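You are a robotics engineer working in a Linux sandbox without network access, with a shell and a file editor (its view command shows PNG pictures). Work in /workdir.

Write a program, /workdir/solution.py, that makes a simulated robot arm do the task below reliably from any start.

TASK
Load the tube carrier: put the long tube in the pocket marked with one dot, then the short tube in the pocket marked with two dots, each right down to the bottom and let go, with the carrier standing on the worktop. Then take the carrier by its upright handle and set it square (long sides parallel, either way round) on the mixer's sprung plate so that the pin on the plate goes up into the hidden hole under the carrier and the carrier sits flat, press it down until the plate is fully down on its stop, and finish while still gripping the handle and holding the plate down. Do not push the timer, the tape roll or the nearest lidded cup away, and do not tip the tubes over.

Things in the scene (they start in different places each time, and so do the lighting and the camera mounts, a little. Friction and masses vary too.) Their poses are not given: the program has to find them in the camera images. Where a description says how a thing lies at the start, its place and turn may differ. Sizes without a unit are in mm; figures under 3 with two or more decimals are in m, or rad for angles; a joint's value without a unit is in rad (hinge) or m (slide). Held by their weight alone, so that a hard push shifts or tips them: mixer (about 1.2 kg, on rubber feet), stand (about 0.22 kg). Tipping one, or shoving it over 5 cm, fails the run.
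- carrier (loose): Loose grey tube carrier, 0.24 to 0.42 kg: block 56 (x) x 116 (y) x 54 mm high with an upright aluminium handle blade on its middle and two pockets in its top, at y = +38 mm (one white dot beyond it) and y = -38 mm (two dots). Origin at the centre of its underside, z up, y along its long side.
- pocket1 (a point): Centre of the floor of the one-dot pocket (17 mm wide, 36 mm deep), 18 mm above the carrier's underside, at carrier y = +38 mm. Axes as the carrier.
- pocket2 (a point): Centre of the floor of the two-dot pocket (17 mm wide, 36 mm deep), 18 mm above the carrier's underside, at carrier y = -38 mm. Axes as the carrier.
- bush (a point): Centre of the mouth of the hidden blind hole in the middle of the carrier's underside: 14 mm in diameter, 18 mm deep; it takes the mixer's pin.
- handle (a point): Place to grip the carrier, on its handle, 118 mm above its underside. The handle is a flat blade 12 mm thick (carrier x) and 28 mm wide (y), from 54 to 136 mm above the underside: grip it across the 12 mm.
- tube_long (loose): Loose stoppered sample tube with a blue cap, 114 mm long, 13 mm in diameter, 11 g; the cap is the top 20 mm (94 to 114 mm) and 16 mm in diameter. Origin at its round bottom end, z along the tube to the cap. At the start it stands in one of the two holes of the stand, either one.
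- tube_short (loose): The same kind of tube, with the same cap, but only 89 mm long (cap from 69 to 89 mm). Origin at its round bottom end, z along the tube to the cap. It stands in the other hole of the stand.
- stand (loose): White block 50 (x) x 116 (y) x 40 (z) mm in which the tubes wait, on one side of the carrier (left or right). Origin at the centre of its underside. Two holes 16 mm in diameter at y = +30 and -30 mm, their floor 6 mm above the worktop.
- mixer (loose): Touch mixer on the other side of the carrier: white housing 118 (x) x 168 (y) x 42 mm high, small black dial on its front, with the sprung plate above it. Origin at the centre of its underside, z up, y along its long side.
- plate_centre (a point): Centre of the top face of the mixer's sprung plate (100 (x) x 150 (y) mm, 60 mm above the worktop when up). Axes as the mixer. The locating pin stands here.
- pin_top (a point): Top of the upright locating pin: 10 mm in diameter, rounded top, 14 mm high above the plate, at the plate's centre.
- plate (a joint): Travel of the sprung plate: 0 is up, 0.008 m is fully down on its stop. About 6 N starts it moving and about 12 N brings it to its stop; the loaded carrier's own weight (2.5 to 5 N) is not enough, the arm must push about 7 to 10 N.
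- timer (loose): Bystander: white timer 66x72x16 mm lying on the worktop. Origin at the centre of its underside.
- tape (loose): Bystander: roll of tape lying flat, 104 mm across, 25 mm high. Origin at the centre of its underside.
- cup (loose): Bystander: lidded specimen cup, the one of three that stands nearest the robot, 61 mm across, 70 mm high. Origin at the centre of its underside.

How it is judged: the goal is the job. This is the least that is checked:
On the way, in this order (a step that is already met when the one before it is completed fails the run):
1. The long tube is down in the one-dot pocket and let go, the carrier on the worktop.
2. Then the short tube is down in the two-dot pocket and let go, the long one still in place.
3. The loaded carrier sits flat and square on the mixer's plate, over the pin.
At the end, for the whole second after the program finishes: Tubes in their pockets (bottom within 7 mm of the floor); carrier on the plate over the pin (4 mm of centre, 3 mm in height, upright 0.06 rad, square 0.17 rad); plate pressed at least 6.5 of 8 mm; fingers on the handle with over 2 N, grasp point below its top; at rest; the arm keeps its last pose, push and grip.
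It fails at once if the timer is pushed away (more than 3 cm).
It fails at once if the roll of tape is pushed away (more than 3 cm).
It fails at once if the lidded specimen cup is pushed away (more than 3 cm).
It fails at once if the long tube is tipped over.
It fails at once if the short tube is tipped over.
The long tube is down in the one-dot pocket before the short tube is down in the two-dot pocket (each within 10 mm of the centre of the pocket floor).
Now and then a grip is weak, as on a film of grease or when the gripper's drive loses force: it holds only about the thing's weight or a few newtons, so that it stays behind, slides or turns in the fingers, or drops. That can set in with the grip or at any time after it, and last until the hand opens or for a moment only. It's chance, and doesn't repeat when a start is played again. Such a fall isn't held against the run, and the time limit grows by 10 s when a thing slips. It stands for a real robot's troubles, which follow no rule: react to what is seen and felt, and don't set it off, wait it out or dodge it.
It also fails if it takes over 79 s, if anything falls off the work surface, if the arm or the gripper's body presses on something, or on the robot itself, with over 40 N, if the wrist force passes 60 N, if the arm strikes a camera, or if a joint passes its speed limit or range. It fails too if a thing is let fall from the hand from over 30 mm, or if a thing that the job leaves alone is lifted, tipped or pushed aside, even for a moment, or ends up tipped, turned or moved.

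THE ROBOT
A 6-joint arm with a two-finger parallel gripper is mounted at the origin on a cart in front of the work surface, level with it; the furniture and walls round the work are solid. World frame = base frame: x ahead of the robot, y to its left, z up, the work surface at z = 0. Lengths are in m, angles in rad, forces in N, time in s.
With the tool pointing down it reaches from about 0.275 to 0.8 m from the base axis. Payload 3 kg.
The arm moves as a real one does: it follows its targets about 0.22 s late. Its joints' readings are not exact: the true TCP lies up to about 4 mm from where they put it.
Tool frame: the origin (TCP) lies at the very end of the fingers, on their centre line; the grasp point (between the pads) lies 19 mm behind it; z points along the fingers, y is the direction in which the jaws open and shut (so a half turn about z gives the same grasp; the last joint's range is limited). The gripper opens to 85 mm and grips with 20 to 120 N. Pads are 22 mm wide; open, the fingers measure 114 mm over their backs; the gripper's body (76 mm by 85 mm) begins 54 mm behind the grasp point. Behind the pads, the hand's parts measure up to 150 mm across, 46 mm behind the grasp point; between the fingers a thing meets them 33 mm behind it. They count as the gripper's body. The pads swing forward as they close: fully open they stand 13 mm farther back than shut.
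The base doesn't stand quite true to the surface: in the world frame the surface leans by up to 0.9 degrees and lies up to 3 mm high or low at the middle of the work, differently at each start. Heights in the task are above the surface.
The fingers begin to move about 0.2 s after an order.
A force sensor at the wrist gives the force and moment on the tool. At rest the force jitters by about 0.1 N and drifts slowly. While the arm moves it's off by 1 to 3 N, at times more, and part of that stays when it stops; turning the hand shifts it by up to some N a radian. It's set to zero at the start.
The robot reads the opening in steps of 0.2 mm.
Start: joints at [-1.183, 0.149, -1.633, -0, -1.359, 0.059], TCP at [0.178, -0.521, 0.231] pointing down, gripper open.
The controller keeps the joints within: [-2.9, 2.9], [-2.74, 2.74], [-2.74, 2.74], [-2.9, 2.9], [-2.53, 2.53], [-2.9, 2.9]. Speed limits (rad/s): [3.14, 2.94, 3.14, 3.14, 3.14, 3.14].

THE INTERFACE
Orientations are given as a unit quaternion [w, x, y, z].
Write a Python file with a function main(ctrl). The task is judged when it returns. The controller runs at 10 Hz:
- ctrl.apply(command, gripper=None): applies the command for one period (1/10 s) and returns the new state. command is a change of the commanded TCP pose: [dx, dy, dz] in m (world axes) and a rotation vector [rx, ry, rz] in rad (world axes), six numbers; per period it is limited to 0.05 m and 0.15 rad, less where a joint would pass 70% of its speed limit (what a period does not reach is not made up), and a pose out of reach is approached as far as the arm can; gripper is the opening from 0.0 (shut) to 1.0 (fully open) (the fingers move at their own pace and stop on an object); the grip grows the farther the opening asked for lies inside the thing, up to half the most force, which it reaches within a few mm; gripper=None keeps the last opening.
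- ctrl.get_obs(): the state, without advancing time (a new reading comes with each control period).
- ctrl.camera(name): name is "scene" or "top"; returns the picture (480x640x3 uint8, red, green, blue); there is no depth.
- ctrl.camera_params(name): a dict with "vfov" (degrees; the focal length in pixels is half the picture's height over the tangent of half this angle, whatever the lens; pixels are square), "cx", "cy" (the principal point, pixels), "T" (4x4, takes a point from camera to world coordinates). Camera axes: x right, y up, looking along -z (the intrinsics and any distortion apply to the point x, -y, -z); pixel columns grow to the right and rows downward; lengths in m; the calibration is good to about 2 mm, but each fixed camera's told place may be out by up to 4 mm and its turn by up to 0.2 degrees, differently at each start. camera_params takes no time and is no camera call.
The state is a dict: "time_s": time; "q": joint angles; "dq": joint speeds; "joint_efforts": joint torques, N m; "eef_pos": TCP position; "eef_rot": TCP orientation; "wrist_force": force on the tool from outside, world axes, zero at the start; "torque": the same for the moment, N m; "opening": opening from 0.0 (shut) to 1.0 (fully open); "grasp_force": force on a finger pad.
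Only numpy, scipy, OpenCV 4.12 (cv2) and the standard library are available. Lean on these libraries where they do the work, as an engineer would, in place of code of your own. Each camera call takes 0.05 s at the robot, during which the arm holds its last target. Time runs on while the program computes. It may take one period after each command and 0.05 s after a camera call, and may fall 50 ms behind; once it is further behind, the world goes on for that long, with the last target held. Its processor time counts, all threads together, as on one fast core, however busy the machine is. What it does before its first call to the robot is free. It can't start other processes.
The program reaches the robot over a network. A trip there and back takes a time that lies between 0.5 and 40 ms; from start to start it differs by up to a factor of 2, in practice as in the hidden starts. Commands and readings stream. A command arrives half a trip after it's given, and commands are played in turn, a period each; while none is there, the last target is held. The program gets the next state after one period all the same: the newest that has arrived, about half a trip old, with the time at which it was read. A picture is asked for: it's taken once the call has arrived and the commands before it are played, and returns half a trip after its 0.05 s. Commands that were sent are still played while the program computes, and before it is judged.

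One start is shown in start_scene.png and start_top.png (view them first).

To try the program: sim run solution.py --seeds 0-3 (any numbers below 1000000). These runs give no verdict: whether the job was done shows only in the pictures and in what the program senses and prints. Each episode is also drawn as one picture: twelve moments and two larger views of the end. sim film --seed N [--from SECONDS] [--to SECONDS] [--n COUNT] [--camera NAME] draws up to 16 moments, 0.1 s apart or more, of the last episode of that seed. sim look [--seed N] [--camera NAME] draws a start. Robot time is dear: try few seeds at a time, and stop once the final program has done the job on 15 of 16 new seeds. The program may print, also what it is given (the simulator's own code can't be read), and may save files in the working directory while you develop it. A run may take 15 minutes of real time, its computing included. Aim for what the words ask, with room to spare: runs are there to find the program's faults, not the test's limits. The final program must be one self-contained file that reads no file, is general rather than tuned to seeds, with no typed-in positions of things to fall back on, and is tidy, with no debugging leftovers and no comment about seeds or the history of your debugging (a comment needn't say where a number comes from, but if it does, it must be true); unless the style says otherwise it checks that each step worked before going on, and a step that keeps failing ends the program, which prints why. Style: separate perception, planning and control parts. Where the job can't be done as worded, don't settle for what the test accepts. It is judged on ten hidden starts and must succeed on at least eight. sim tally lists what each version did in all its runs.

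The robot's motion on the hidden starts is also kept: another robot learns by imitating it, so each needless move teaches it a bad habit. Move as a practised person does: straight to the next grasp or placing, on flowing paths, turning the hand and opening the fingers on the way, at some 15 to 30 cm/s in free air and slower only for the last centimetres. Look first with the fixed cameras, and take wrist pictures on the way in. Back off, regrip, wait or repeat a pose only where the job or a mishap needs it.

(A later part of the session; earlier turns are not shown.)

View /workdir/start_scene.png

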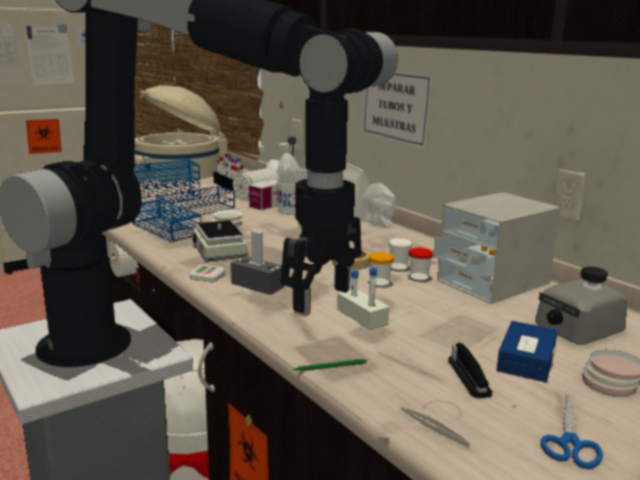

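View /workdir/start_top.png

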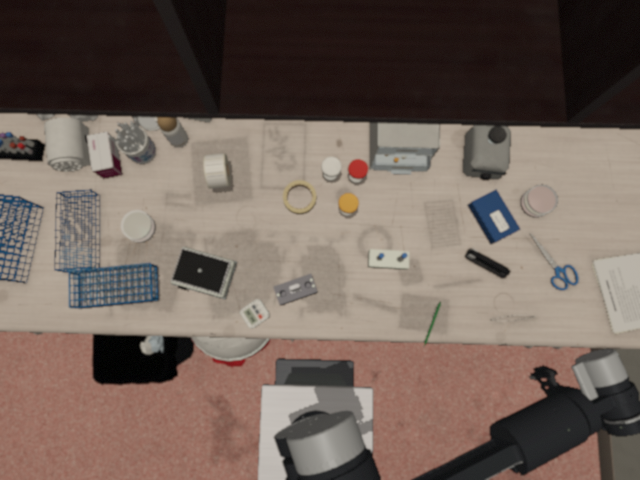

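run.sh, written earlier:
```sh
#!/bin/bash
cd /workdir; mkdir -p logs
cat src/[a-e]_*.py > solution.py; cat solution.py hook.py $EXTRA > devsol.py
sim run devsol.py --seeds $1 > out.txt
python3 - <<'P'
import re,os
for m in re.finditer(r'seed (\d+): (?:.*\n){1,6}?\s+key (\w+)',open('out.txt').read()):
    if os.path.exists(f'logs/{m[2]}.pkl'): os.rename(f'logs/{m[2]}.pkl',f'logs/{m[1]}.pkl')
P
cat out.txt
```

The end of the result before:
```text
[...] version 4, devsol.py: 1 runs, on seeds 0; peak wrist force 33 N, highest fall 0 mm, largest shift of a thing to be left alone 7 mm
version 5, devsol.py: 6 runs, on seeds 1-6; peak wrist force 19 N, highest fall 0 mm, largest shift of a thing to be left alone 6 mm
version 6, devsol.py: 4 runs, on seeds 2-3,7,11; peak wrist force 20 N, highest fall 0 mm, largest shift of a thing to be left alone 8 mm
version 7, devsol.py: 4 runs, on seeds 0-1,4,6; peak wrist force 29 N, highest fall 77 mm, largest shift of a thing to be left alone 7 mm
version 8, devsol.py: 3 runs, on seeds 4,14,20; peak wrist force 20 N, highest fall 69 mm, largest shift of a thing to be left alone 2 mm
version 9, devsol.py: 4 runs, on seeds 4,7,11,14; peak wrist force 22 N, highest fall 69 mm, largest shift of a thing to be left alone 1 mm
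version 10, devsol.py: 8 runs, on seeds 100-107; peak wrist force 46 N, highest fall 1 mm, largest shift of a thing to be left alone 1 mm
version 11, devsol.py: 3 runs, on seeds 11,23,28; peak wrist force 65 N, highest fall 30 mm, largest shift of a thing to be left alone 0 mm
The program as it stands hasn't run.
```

```bash
cd /workdir && EXTRA=inject.py ./run.sh 11,23
```

```bash
cd /workdir && python3 - <<'P'
import ast,re,collections
s=open('solution.py').read()
t=ast.parse(s)
names=collections.Counter(re.findall(r'[A-Za-z_]\w*',s))
defs=set()
for n in ast.walk(t):
    if isinstance(n,(ast.FunctionDef,ast.ClassDef)): defs.add(n.name)
    if isinstance(n,ast.Name) and isinstance(n.ctx,ast.Store): defs.add(n.id)
    if isinstance(n,ast.Attribute) and isinstance(n.ctx,ast.Store): defs.add(n.attr)
    if isinstance(n,ast.alias): defs.add(n.asname or n.name)
    if isinstance(n,ast.arg): defs.add(n.arg)
print([d for d in defs if names[d]<2])
for i,l in enumerate(s.split('\n'),1):
    if len(l)>125: print(i,len(l))
P
sed -n 1180,1192p solution.py
```

```text
seed 11: ran (31.78 s, 0.31 s of it while the program computed)
  peaks : {'wrist_N': 17.18, 'joint_speed': 0.34}
        see long scene none
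        touch h 1.0 aside [0. 0. 0.] [-0.93  0.02  8.68]
     11.2 s  the long tube is in its pocket
        touch h 1.0 aside [0. 0. 0.] [-0.95  0.47  9.01]
     21.2 s  the short tube is in its pocket
        INJECT open carrier 26.7833 [ 0.47 -0.14  0.16]
        press False h -5.9 aside [0.01 0.05 0.  ] [-0.02  1.34  9.19]
        on plate [ 0.66 -0.   -6.54] in hand [ -0.44  -0.09 100.07]
     27.3 s  carrier: the fingers slid on the handle; gripping anew
        on plate [ 1.05 -0.04  0.  ] in hand [-1.1   0.   99.97]
        press True h -8.0 aside [ 0.81  0.77 -0.  ] [-3.06  0.47 20.64]
        on plate [ 1.19  0.   -8.74] in hand [ -1.16   0.   100.71]
     30.5 s  done: holding the plate on its stop with 21 N
        moved {'stand': ([4.3, 0.8], 0.7), 'mixer': ([3.5, -0.6], 0.2)}
    slowest periods [0.05 0.05 0.05 0.06]
seed 23: ran (39.33 s, 0.45 s of it while the program computed)
  peaks : {'wrist_N': 16.36, 'joint_speed': 0.44}
        INJECT open long 5.0667 [0.45 0.25 0.1 ]
      5.7 s  long: slipped out of the fingers
        see long scene none
        touch h -0.5 aside [0. 0. 0.] [-1.9  -0.27 16.63]
     19.8 s  the long tube is in its pocket
        touch h -0.0 aside [0. 0. 0.] [-1.42  0.12 14.22]
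     28.1 s  the short tube is in its pocket
        INJECT open carrier 30.175 [0.4  0.12 0.1 ]
     30.5 s  carrier: weak grip; setting it back to grip anew
        touch h 33.5 aside [-0.03  0.01  0.  ] [-3.29  0.01 13.14]
        press True h -8.0 aside [-0.03  0.1   0.  ] [-1.68  2.84 18.16]
        on plate [ 0.66 -0.94 -8.26] in hand [  0.19  -0.02 100.04]
     38.0 s  done: holding the plate on its stop with 18 N
        moved {'stand': ([-1.4, 1.3], 0.7), 'mixer': ([-1.8, 1.5], 0.0)}
    slowest periods [0.04 0.04 0.08 0.17]
seed 11 drawn, picture: /workdir/pics/film_54_11.png
seed 23 drawn, picture: /workdir/pics/film_54_23.png
2 run
```

```text
['__call__', '__mul__', 'main']
183 134
410 136
539 128
660 126
905 134
923 135
964 128
988 126
1023 133
1089 142
1122 132
1361 127
        self.robot.step(self.end.shifted(height * self.axis + self.aside))

    def approach(self, height):
        """Come down to `height` and onto the line, noting what the force sensor reads in free air."""
        for k in range(25):
            self.end = self.goal(0.0)
            lag = self.robot.pose.p - self.robot.command.p
            on_line = np.linalg.norm(np.cross(lag, self.axis)) < 0.0016
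            if self.force[2] > 2 * self.TOUCH or (self.ordered <= height and k >= 3 and on_line and not self.robot.pending):
                return
            if k >= 10:
                self.robot.resync()
            self.free.append(self.robot.obs["wrist_force"])
```

```bash
cd /workdir && cp solution.py /tmp/before.py && awk 'length>120{print FILENAME":"FNR": "$0}' src/[a-e]_*.py; cat ed.py
```

```text
src/a_vision.py:183:              ("hand", tool(np.r_[rectangle((0.042, gap + 0.060), -0.038), rectangle(knuckles, -0.075), rectangle(knuckles, -0.115)]))]
src/a_vision.py:233:                 cv2.fillConvexPoly(canvas, cv2.convexHull(np.round(fine * 16).astype(np.int32)), self.labels[name], shift=4)
src/a_vision.py:398:             caps.append((spot[row, column], np.array([column - 4 + m["m10"] / m["m00"], row - 4 + m["m01"] / m["m00"]])))
src/a_vision.py:410:     pin_on_black = cv2.GaussianBlur(grey, (0, 0), 1) - cv2.dilate(darkest, cv2.circle(np.zeros((23, 23), np.uint8), (11, 11), 10, 1, 2))
src/a_vision.py:427:             found += [(*f, pair) for f in view.search([(255, rectangle(STAND, 0))], view.near((a + b) / 2, 0.014), yaws)]
src/a_vision.py:449:     poses = [resting(top, yaw, tilt) for _, top, yaw in view.search(pattern, allowed(view), ALL_YAWS)[:5] for tilt in tilts]
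src/b_belief.py:55:             return self.true_tool(Pose(reading.pose.p + late * reading.velocity, turn(late * reading.spin) @ reading.pose.R), x)
src/b_belief.py:176:             options.append((*find_carrier(image, camera, PLATE[2], lambda view: view.near(mixer, 0.08), tilts), self.PERCHED))
src/c_plan.py:77:             return belief.told_tool(Pose(cap, (across if belief.parent[name] == "stand" else belief.pose("carrier").R) @ side @ DOWN))
src/c_plan.py:95:         places = [(length - CAP_HEIGHT / 2, CAP_RADIUS)] + [(along, TUBE_RADIUS) for along in np.arange(length - 0.034, 0.053, -0.013)]
src/c_plan.py:119:         return partial(goal, turn(UP * np.pi * (lean * POCKET_Y[name] > 0)))  # a leaning hand leans away from the handle
src/c_plan.py:136:         shapes = [("mixer", (*HOUSING[:2], PLATE[2] + PIN_HEIGHT)), ("stand", STAND), ("carrier", CARRIER), ("carrier", HANDLE)]
src/c_plan.py:160:                 outside = np.abs((places + offset[:, :2] - pose.p[:2]) @ turn(UP * pose.yaw)[:2, :2]) - np.array(size[:2]) / 2
src/c_plan.py:195:         poses = [Pose((*place, z), R) for place, z, R in zip(delayed(places, lead, total), heights, delayed(rotations, lead, total))]
src/d_control.py:63:         if resting and (np.linalg.norm((pose.p - self.command.p)[:2]) > 0.003 or np.linalg.norm(rotvec_of(pose.R @ self.command.R.T)) > 0.04):
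src/d_control.py:96:             if k >= max(len(poses), arrival + max(looks, default=0) + 1) and not self.pending and np.linalg.norm(to_shift) < 0.0005:
src/d_control.py:162:             if self.force[2] > 2 * self.TOUCH or (self.ordered <= height and k >= 3 and on_line and not self.robot.pending):
src/e_job.py:82:                 return robot.weak and (just_lifted(robot.command, set_back_within) or pose.p[2] < robot.command.p[2] - 0.003)
src/e_job.py:127:             if descent.until_touch(0.025 if entered_firmly else 0.016, 0.005, touch=3.5) or descent.until_touch(0.008, -0.008):
class F:
    def __init__(s,p): s.p='/workdir/src/'+p; s.s=open(s.p).read()
    def __enter__(s): return s
    def __exit__(s,t,*a):
        if t is None: open(s.p,'w').write(s.s)
    def rep(s,a,b):
        assert a in s.s,a
        s.s=s.s.replace(a,b)
    def cut(s,a,b,new):
        i=s.s.index(a); j=s.s.index(b,i) if b else len(s.s); s.s=s.s[:i]+new+s.s[j:]
```

```bash
cd /workdir && python3 - <<'P'
from ed import F
with F('a_vision.py') as f:
    f.rep('''-0.038), rectangle(knuckles, -0.075), rectangle''','''-0.038),
                                 rectangle(knuckles, -0.075), rectangle''')
    f.rep('''                cv2.fillConvexPoly(canvas, cv2.convexHull(np.round(fine * 16).astype(np.int32)), self.labels[name], shift=4)''',
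'''                outline = cv2.convexHull(np.round(fine * 16).astype(np.int32))
                cv2.fillConvexPoly(canvas, outline, self.labels[name], shift=4)''')
    f.rep('''            caps.append((spot[row, column], np.array([column - 4 + m["m10"] / m["m00"], row - 4 + m["m01"] / m["m00"]])))''',
'''            centre = np.array([column - 4 + m["m10"] / m["m00"], row - 4 + m["m01"] / m["m00"]])
            caps.append((spot[row, column], centre))''')
    f.rep('''    pin_on_black = cv2.GaussianBlur(grey, (0, 0), 1) - cv2.dilate(darkest, cv2.circle(np.zeros((23, 23), np.uint8), (11, 11), 10, 1, 2))''',
'''    ring = cv2.circle(np.zeros((23, 23), np.uint8), (11, 11), 10, 1, 2)
    pin_on_black = cv2.GaussianBlur(grey, (0, 0), 1) - cv2.dilate(darkest, ring)''')
    f.rep('''            found += [(*f, pair) for f in view.search([(255, rectangle(STAND, 0))], view.near((a + b) / 2, 0.014), yaws)]''',
'''            matches = view.search([(255, rectangle(STAND, 0))], view.near((a + b) / 2, 0.014), yaws)
            found += [(*match, pair) for match in matches]''')
    f.rep('''    poses = [resting(top, yaw, tilt) for _, top, yaw in view.search(pattern, allowed(view), ALL_YAWS)[:5] for tilt in tilts]''',
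'''    matches = view.search(pattern, allowed(view), ALL_YAWS)[:5]
    poses = [resting(top, yaw, tilt) for _, top, yaw in matches for tilt in tilts]''')
with F('b_belief.py') as f:
    f.rep('''            return self.true_tool(Pose(reading.pose.p + late * reading.velocity, turn(late * reading.spin) @ reading.pose.R), x)''',
'''            told = Pose(reading.pose.p + late * reading.velocity, turn(late * reading.spin) @ reading.pose.R)
            return self.true_tool(told, x)''')
    f.rep('''            options.append((*find_carrier(image, camera, PLATE[2], lambda view: view.near(mixer, 0.08), tilts), self.PERCHED))''',
'''            on_plate = find_carrier(image, camera, PLATE[2], lambda view: view.near(mixer, 0.08), tilts)
            options.append((*on_plate, self.PERCHED))''')
with F('c_plan.py') as f:
    f.rep('''            return belief.told_tool(Pose(cap, (across if belief.parent[name] == "stand" else belief.pose("carrier").R) @ side @ DOWN))''',
'''            R = across if belief.parent[name] == "stand" else belief.pose("carrier").R
            return belief.told_tool(Pose(cap, R @ side @ DOWN))''')
    f.rep('''CAP_RADIUS)] + [(along, TUBE''','''CAP_RADIUS)]
        places += [(along, TUBE''')
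    f.rep('''        return partial(goal, turn(UP * np.pi * (lean * POCKET_Y[name] > 0)))  # a leaning hand leans away from the handle''',
'''        # A leaning hand leans away from the handle.
        return partial(goal, turn(UP * np.pi * (lean * POCKET_Y[name] > 0)))''')
    f.rep('''("stand", STAND), ("carrier", CARRIER), ("carrier", HANDLE)]''','''("stand", STAND),
                  ("carrier", CARRIER), ("carrier", HANDLE)]''')
    f.rep('''                outside = np.abs((places + offset[:, :2] - pose.p[:2]) @ turn(UP * pose.yaw)[:2, :2]) - np.array(size[:2]) / 2''',
'''                local = (places + offset[:, :2] - pose.p[:2]) @ turn(UP * pose.yaw)[:2, :2]
                outside = np.abs(local) - np.array(size[:2]) / 2''')
    f.rep('''        poses = [Pose((*place, z), R) for place, z, R in zip(''','''        poses = [Pose((*place, z), R)
                 for place, z, R in zip(''')
with F('d_control.py') as f:
    f.rep('''        if resting and (np.linalg.norm((pose.p - self.command.p)[:2]) > 0.003 or np.linalg.norm(rotvec_of(pose.R @ self.command.R.T)) > 0.04):''',
'''        aside, twist = (pose.p - self.command.p)[:2], rotvec_of(pose.R @ self.command.R.T)
        if resting and (np.linalg.norm(aside) > 0.003 or np.linalg.norm(twist) > 0.04):''')
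    f.rep('''            if k >= max(len(poses), arrival + max(looks, default=0) + 1) and not self.pending and np.linalg.norm(to_shift) < 0.0005:''',
'''            played = k >= max(len(poses), arrival + max(looks, default=0) + 1)
            if played and not self.pending and np.linalg.norm(to_shift) < 0.0005:''')
    f.rep('''            if self.force[2] > 2 * self.TOUCH or (self.ordered <= height and k >= 3 and on_line and not self.robot.pending):''',
'''            arrived = self.ordered <= height and k >= 3 and on_line and not self.robot.pending
            if arrived or self.force[2] > 2 * self.TOUCH:''')
with F('e_job.py') as f:
    f.rep('''                return robot.weak and (just_lifted(robot.command, set_back_within) or pose.p[2] < robot.command.p[2] - 0.003)''',
'''                coming_down = pose.p[2] < robot.command.p[2] - 0.003
                return robot.weak and (just_lifted(robot.command, set_back_within) or coming_down)''')
    f.rep('''            if descent.until_touch(0.025 if entered_firmly else 0.016, 0.005, touch=3.5) or descent.until_touch(0.008, -0.008):''',
'''            speed = 0.025 if entered_firmly else 0.016
            if descent.until_touch(speed, 0.005, touch=3.5) or descent.until_touch(0.008, -0.008):''')
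P
cat src/[a-e]_*.py > solution.py; awk 'length>120' solution.py; python3 -m py_compile solution.py && sim run solution.py --seeds 400-403
```

```text
seed 400: ran (28.06 s, 0.28 s of it while the program computed)
  peaks (forces smoothed over 0.04 s; joint_speed as a share of its limit): {'wrist_N': 17.94, 'joint_speed': 0.36}
  printed:
      9.9 s  the long tube is in its pocket
     13.7 s  short: the grip went weak on the way; checking how it hangs
     19.2 s  the short tube is in its pocket
     26.8 s  done: holding the plate on its stop with 22 N
seed 401: ran (30.0 s, 0.27 s of it while the program computed)
  peaks (forces smoothed over 0.04 s; joint_speed as a share of its limit): {'wrist_N': 16.89, 'joint_speed': 0.33}
  printed:
      5.3 s  long: weak grip; setting it back to grip anew
     12.1 s  the long tube is in its pocket
     21.5 s  the short tube is in its pocket
     28.7 s  done: holding the plate on its stop with 20 N
seed 402: ran (27.21 s, 0.28 s of it while the program computed)
  peaks (forces smoothed over 0.04 s; joint_speed as a share of its limit): {'wrist_N': 17.22, 'joint_speed': 0.36}
  printed:
      9.8 s  the long tube is in its pocket
     18.0 s  the short tube is in its pocket
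     25.9 s  done: holding the plate on its stop with 20 N
seed 403: ran (26.8 s, 0.27 s of it while the program computed)
  peaks (forces smoothed over 0.04 s; joint_speed as a share of its limit): {'wrist_N': 17.44, 'joint_speed': 0.38}
  printed:
      9.6 s  the long tube is in its pocket
     18.1 s  the short tube is in its pocket
     25.5 s  done: holding the plate on its stop with 19 N
seed 400 drawn, picture: /workdir/pics/film_58_400.png
seed 401 drawn, picture: /workdir/pics/film_58_401.png
seed 402 drawn, picture: /workdir/pics/film_58_402.png
seed 403 drawn, picture: /workdir/pics/film_58_403.png
4 run
```

View /workdir/pics/film_58_400.png

View /workdir/pics/film_58_401.png

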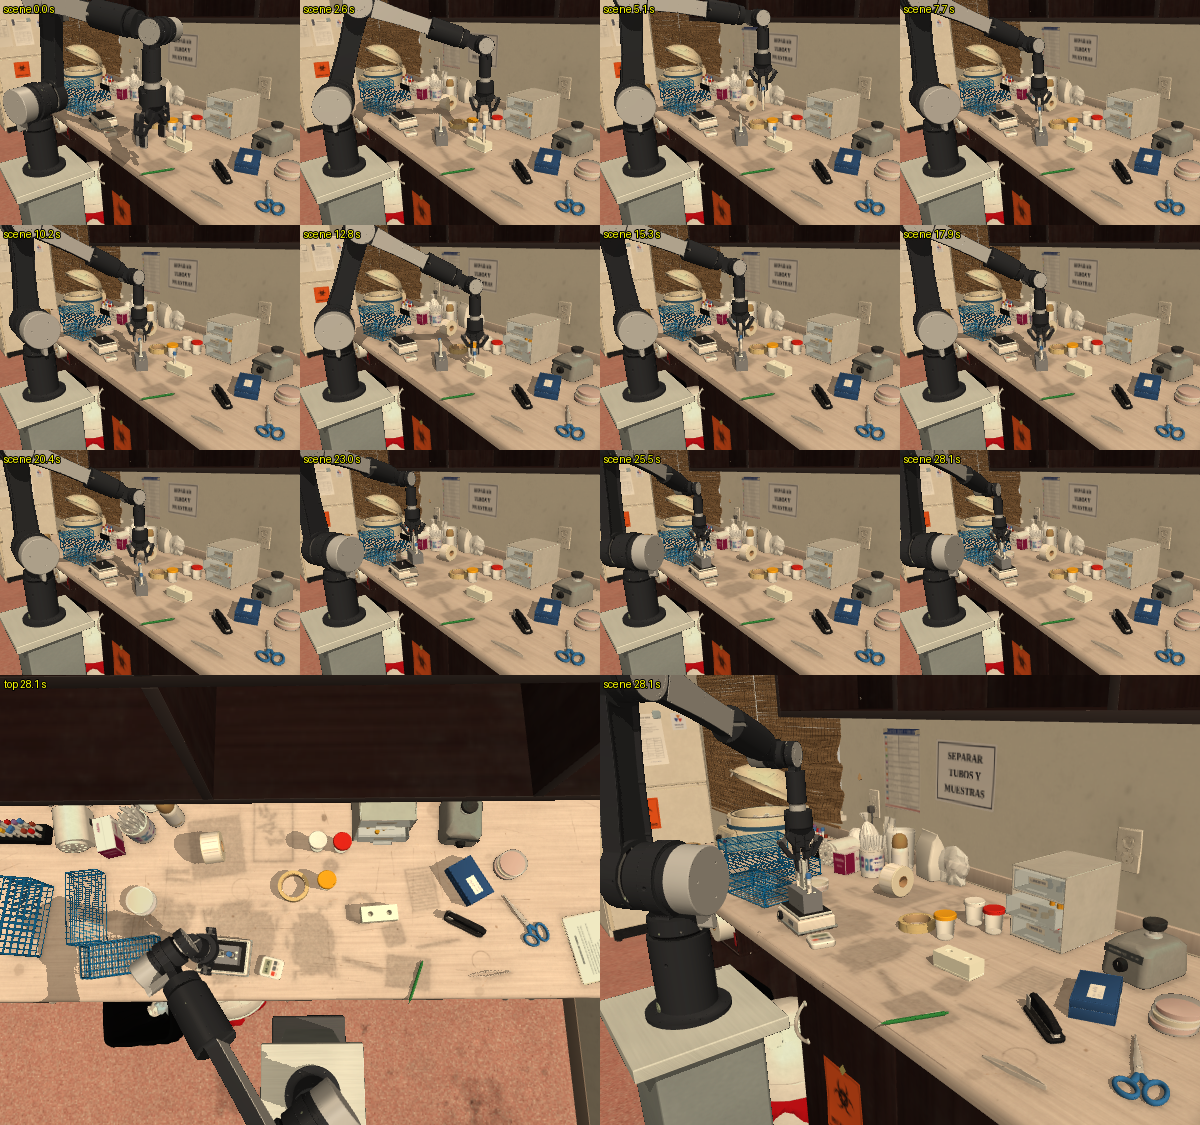

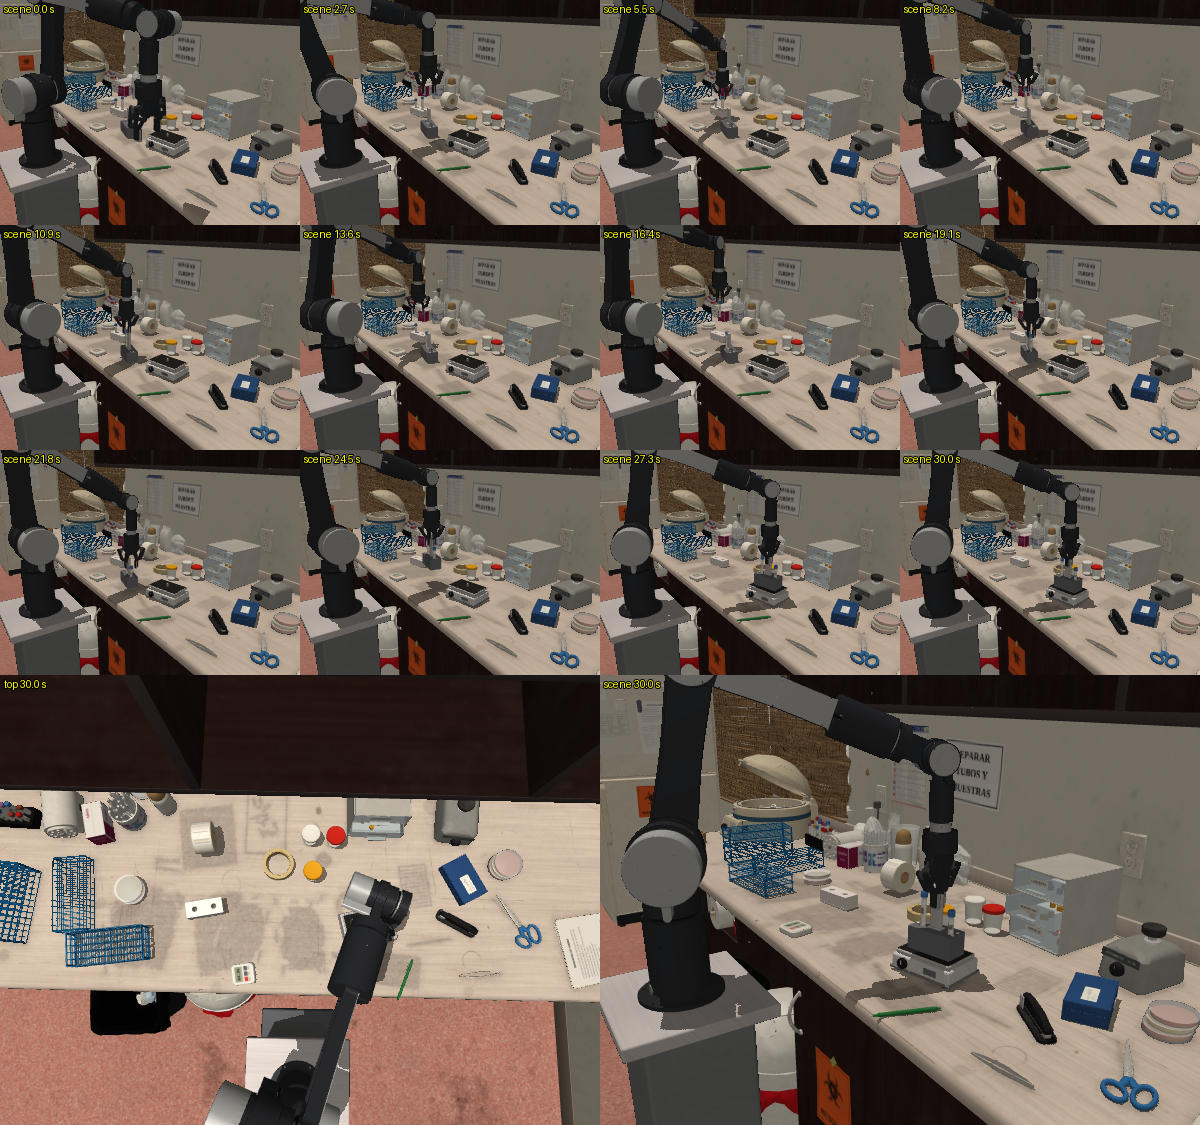

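```bash
cd /workdir && sim run solution.py --seeds 404-409 | sed "s,(forces.*limit),,"
```

```text
seed 404: ran (29.22 s, 0.28 s of it while the program computed)
  peaks : {'wrist_N': 17.12, 'joint_speed': 0.3}
  printed:
     11.1 s  the long tube is in its pocket
     21.3 s  the short tube is in its pocket
     27.9 s  done: holding the plate on its stop with 17 N
seed 405: ran (26.65 s, 0.33 s of it while the program computed)
  peaks : {'wrist_N': 15.64, 'joint_speed': 0.4}
  printed:
      9.7 s  the long tube is in its pocket
     17.4 s  the short tube is in its pocket
     25.4 s  done: holding the plate on its stop with 19 N
seed 406: ran (28.8 s, 0.28 s of it while the program computed)
  peaks : {'wrist_N': 14.61, 'joint_speed': 0.35}
  printed:
     10.8 s  the long tube is in its pocket
     20.3 s  the short tube is in its pocket
     27.5 s  done: holding the plate on its stop with 16 N
seed 407: ran (30.7 s, 0.28 s of it while the program computed)
  peaks : {'wrist_N': 18.32, 'joint_speed': 0.54}
  printed:
     10.6 s  the long tube is in its pocket
     13.4 s  short: weak grip; setting it back to grip anew
     16.3 s  short: the grip went weak on the way; checking how it hangs
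     22.4 s  the short tube is in its pocket
     29.4 s  done: holding the plate on its stop with 18 N
seed 408: ran (30.54 s, 0.27 s of it while the program computed)
  peaks : {'wrist_N': 17.38, 'joint_speed': 0.41}
  printed:
     10.6 s  the long tube is in its pocket
     17.9 s  short: it meets the pocket's rim; trying beside it
     22.1 s  the short tube is in its pocket
     29.2 s  done: holding the plate on its stop with 19 N
seed 409: ran (27.9 s, 0.28 s of it while the program computed)
  peaks : {'wrist_N': 18.17, 'joint_speed': 0.43}
  printed:
     10.7 s  the long tube is in its pocket
     19.7 s  the short tube is in its pocket
     26.6 s  done: holding the plate on its stop with 22 N
seed 404 drawn, picture: /workdir/pics/film_64_404.png
seed 405 drawn, picture: /workdir/pics/film_64_405.png
seed 406 drawn, picture: /workdir/pics/film_64_406.png
seed 407 drawn, picture: /workdir/pics/film_64_407.png
seed 408 drawn, picture: /workdir/pics/film_64_408.png
seed 409 drawn, picture: /workdir/pics/film_64_409.png
6 run
```

View /workdir/pics/film_64_407.png

View /workdir/pics/film_64_408.png

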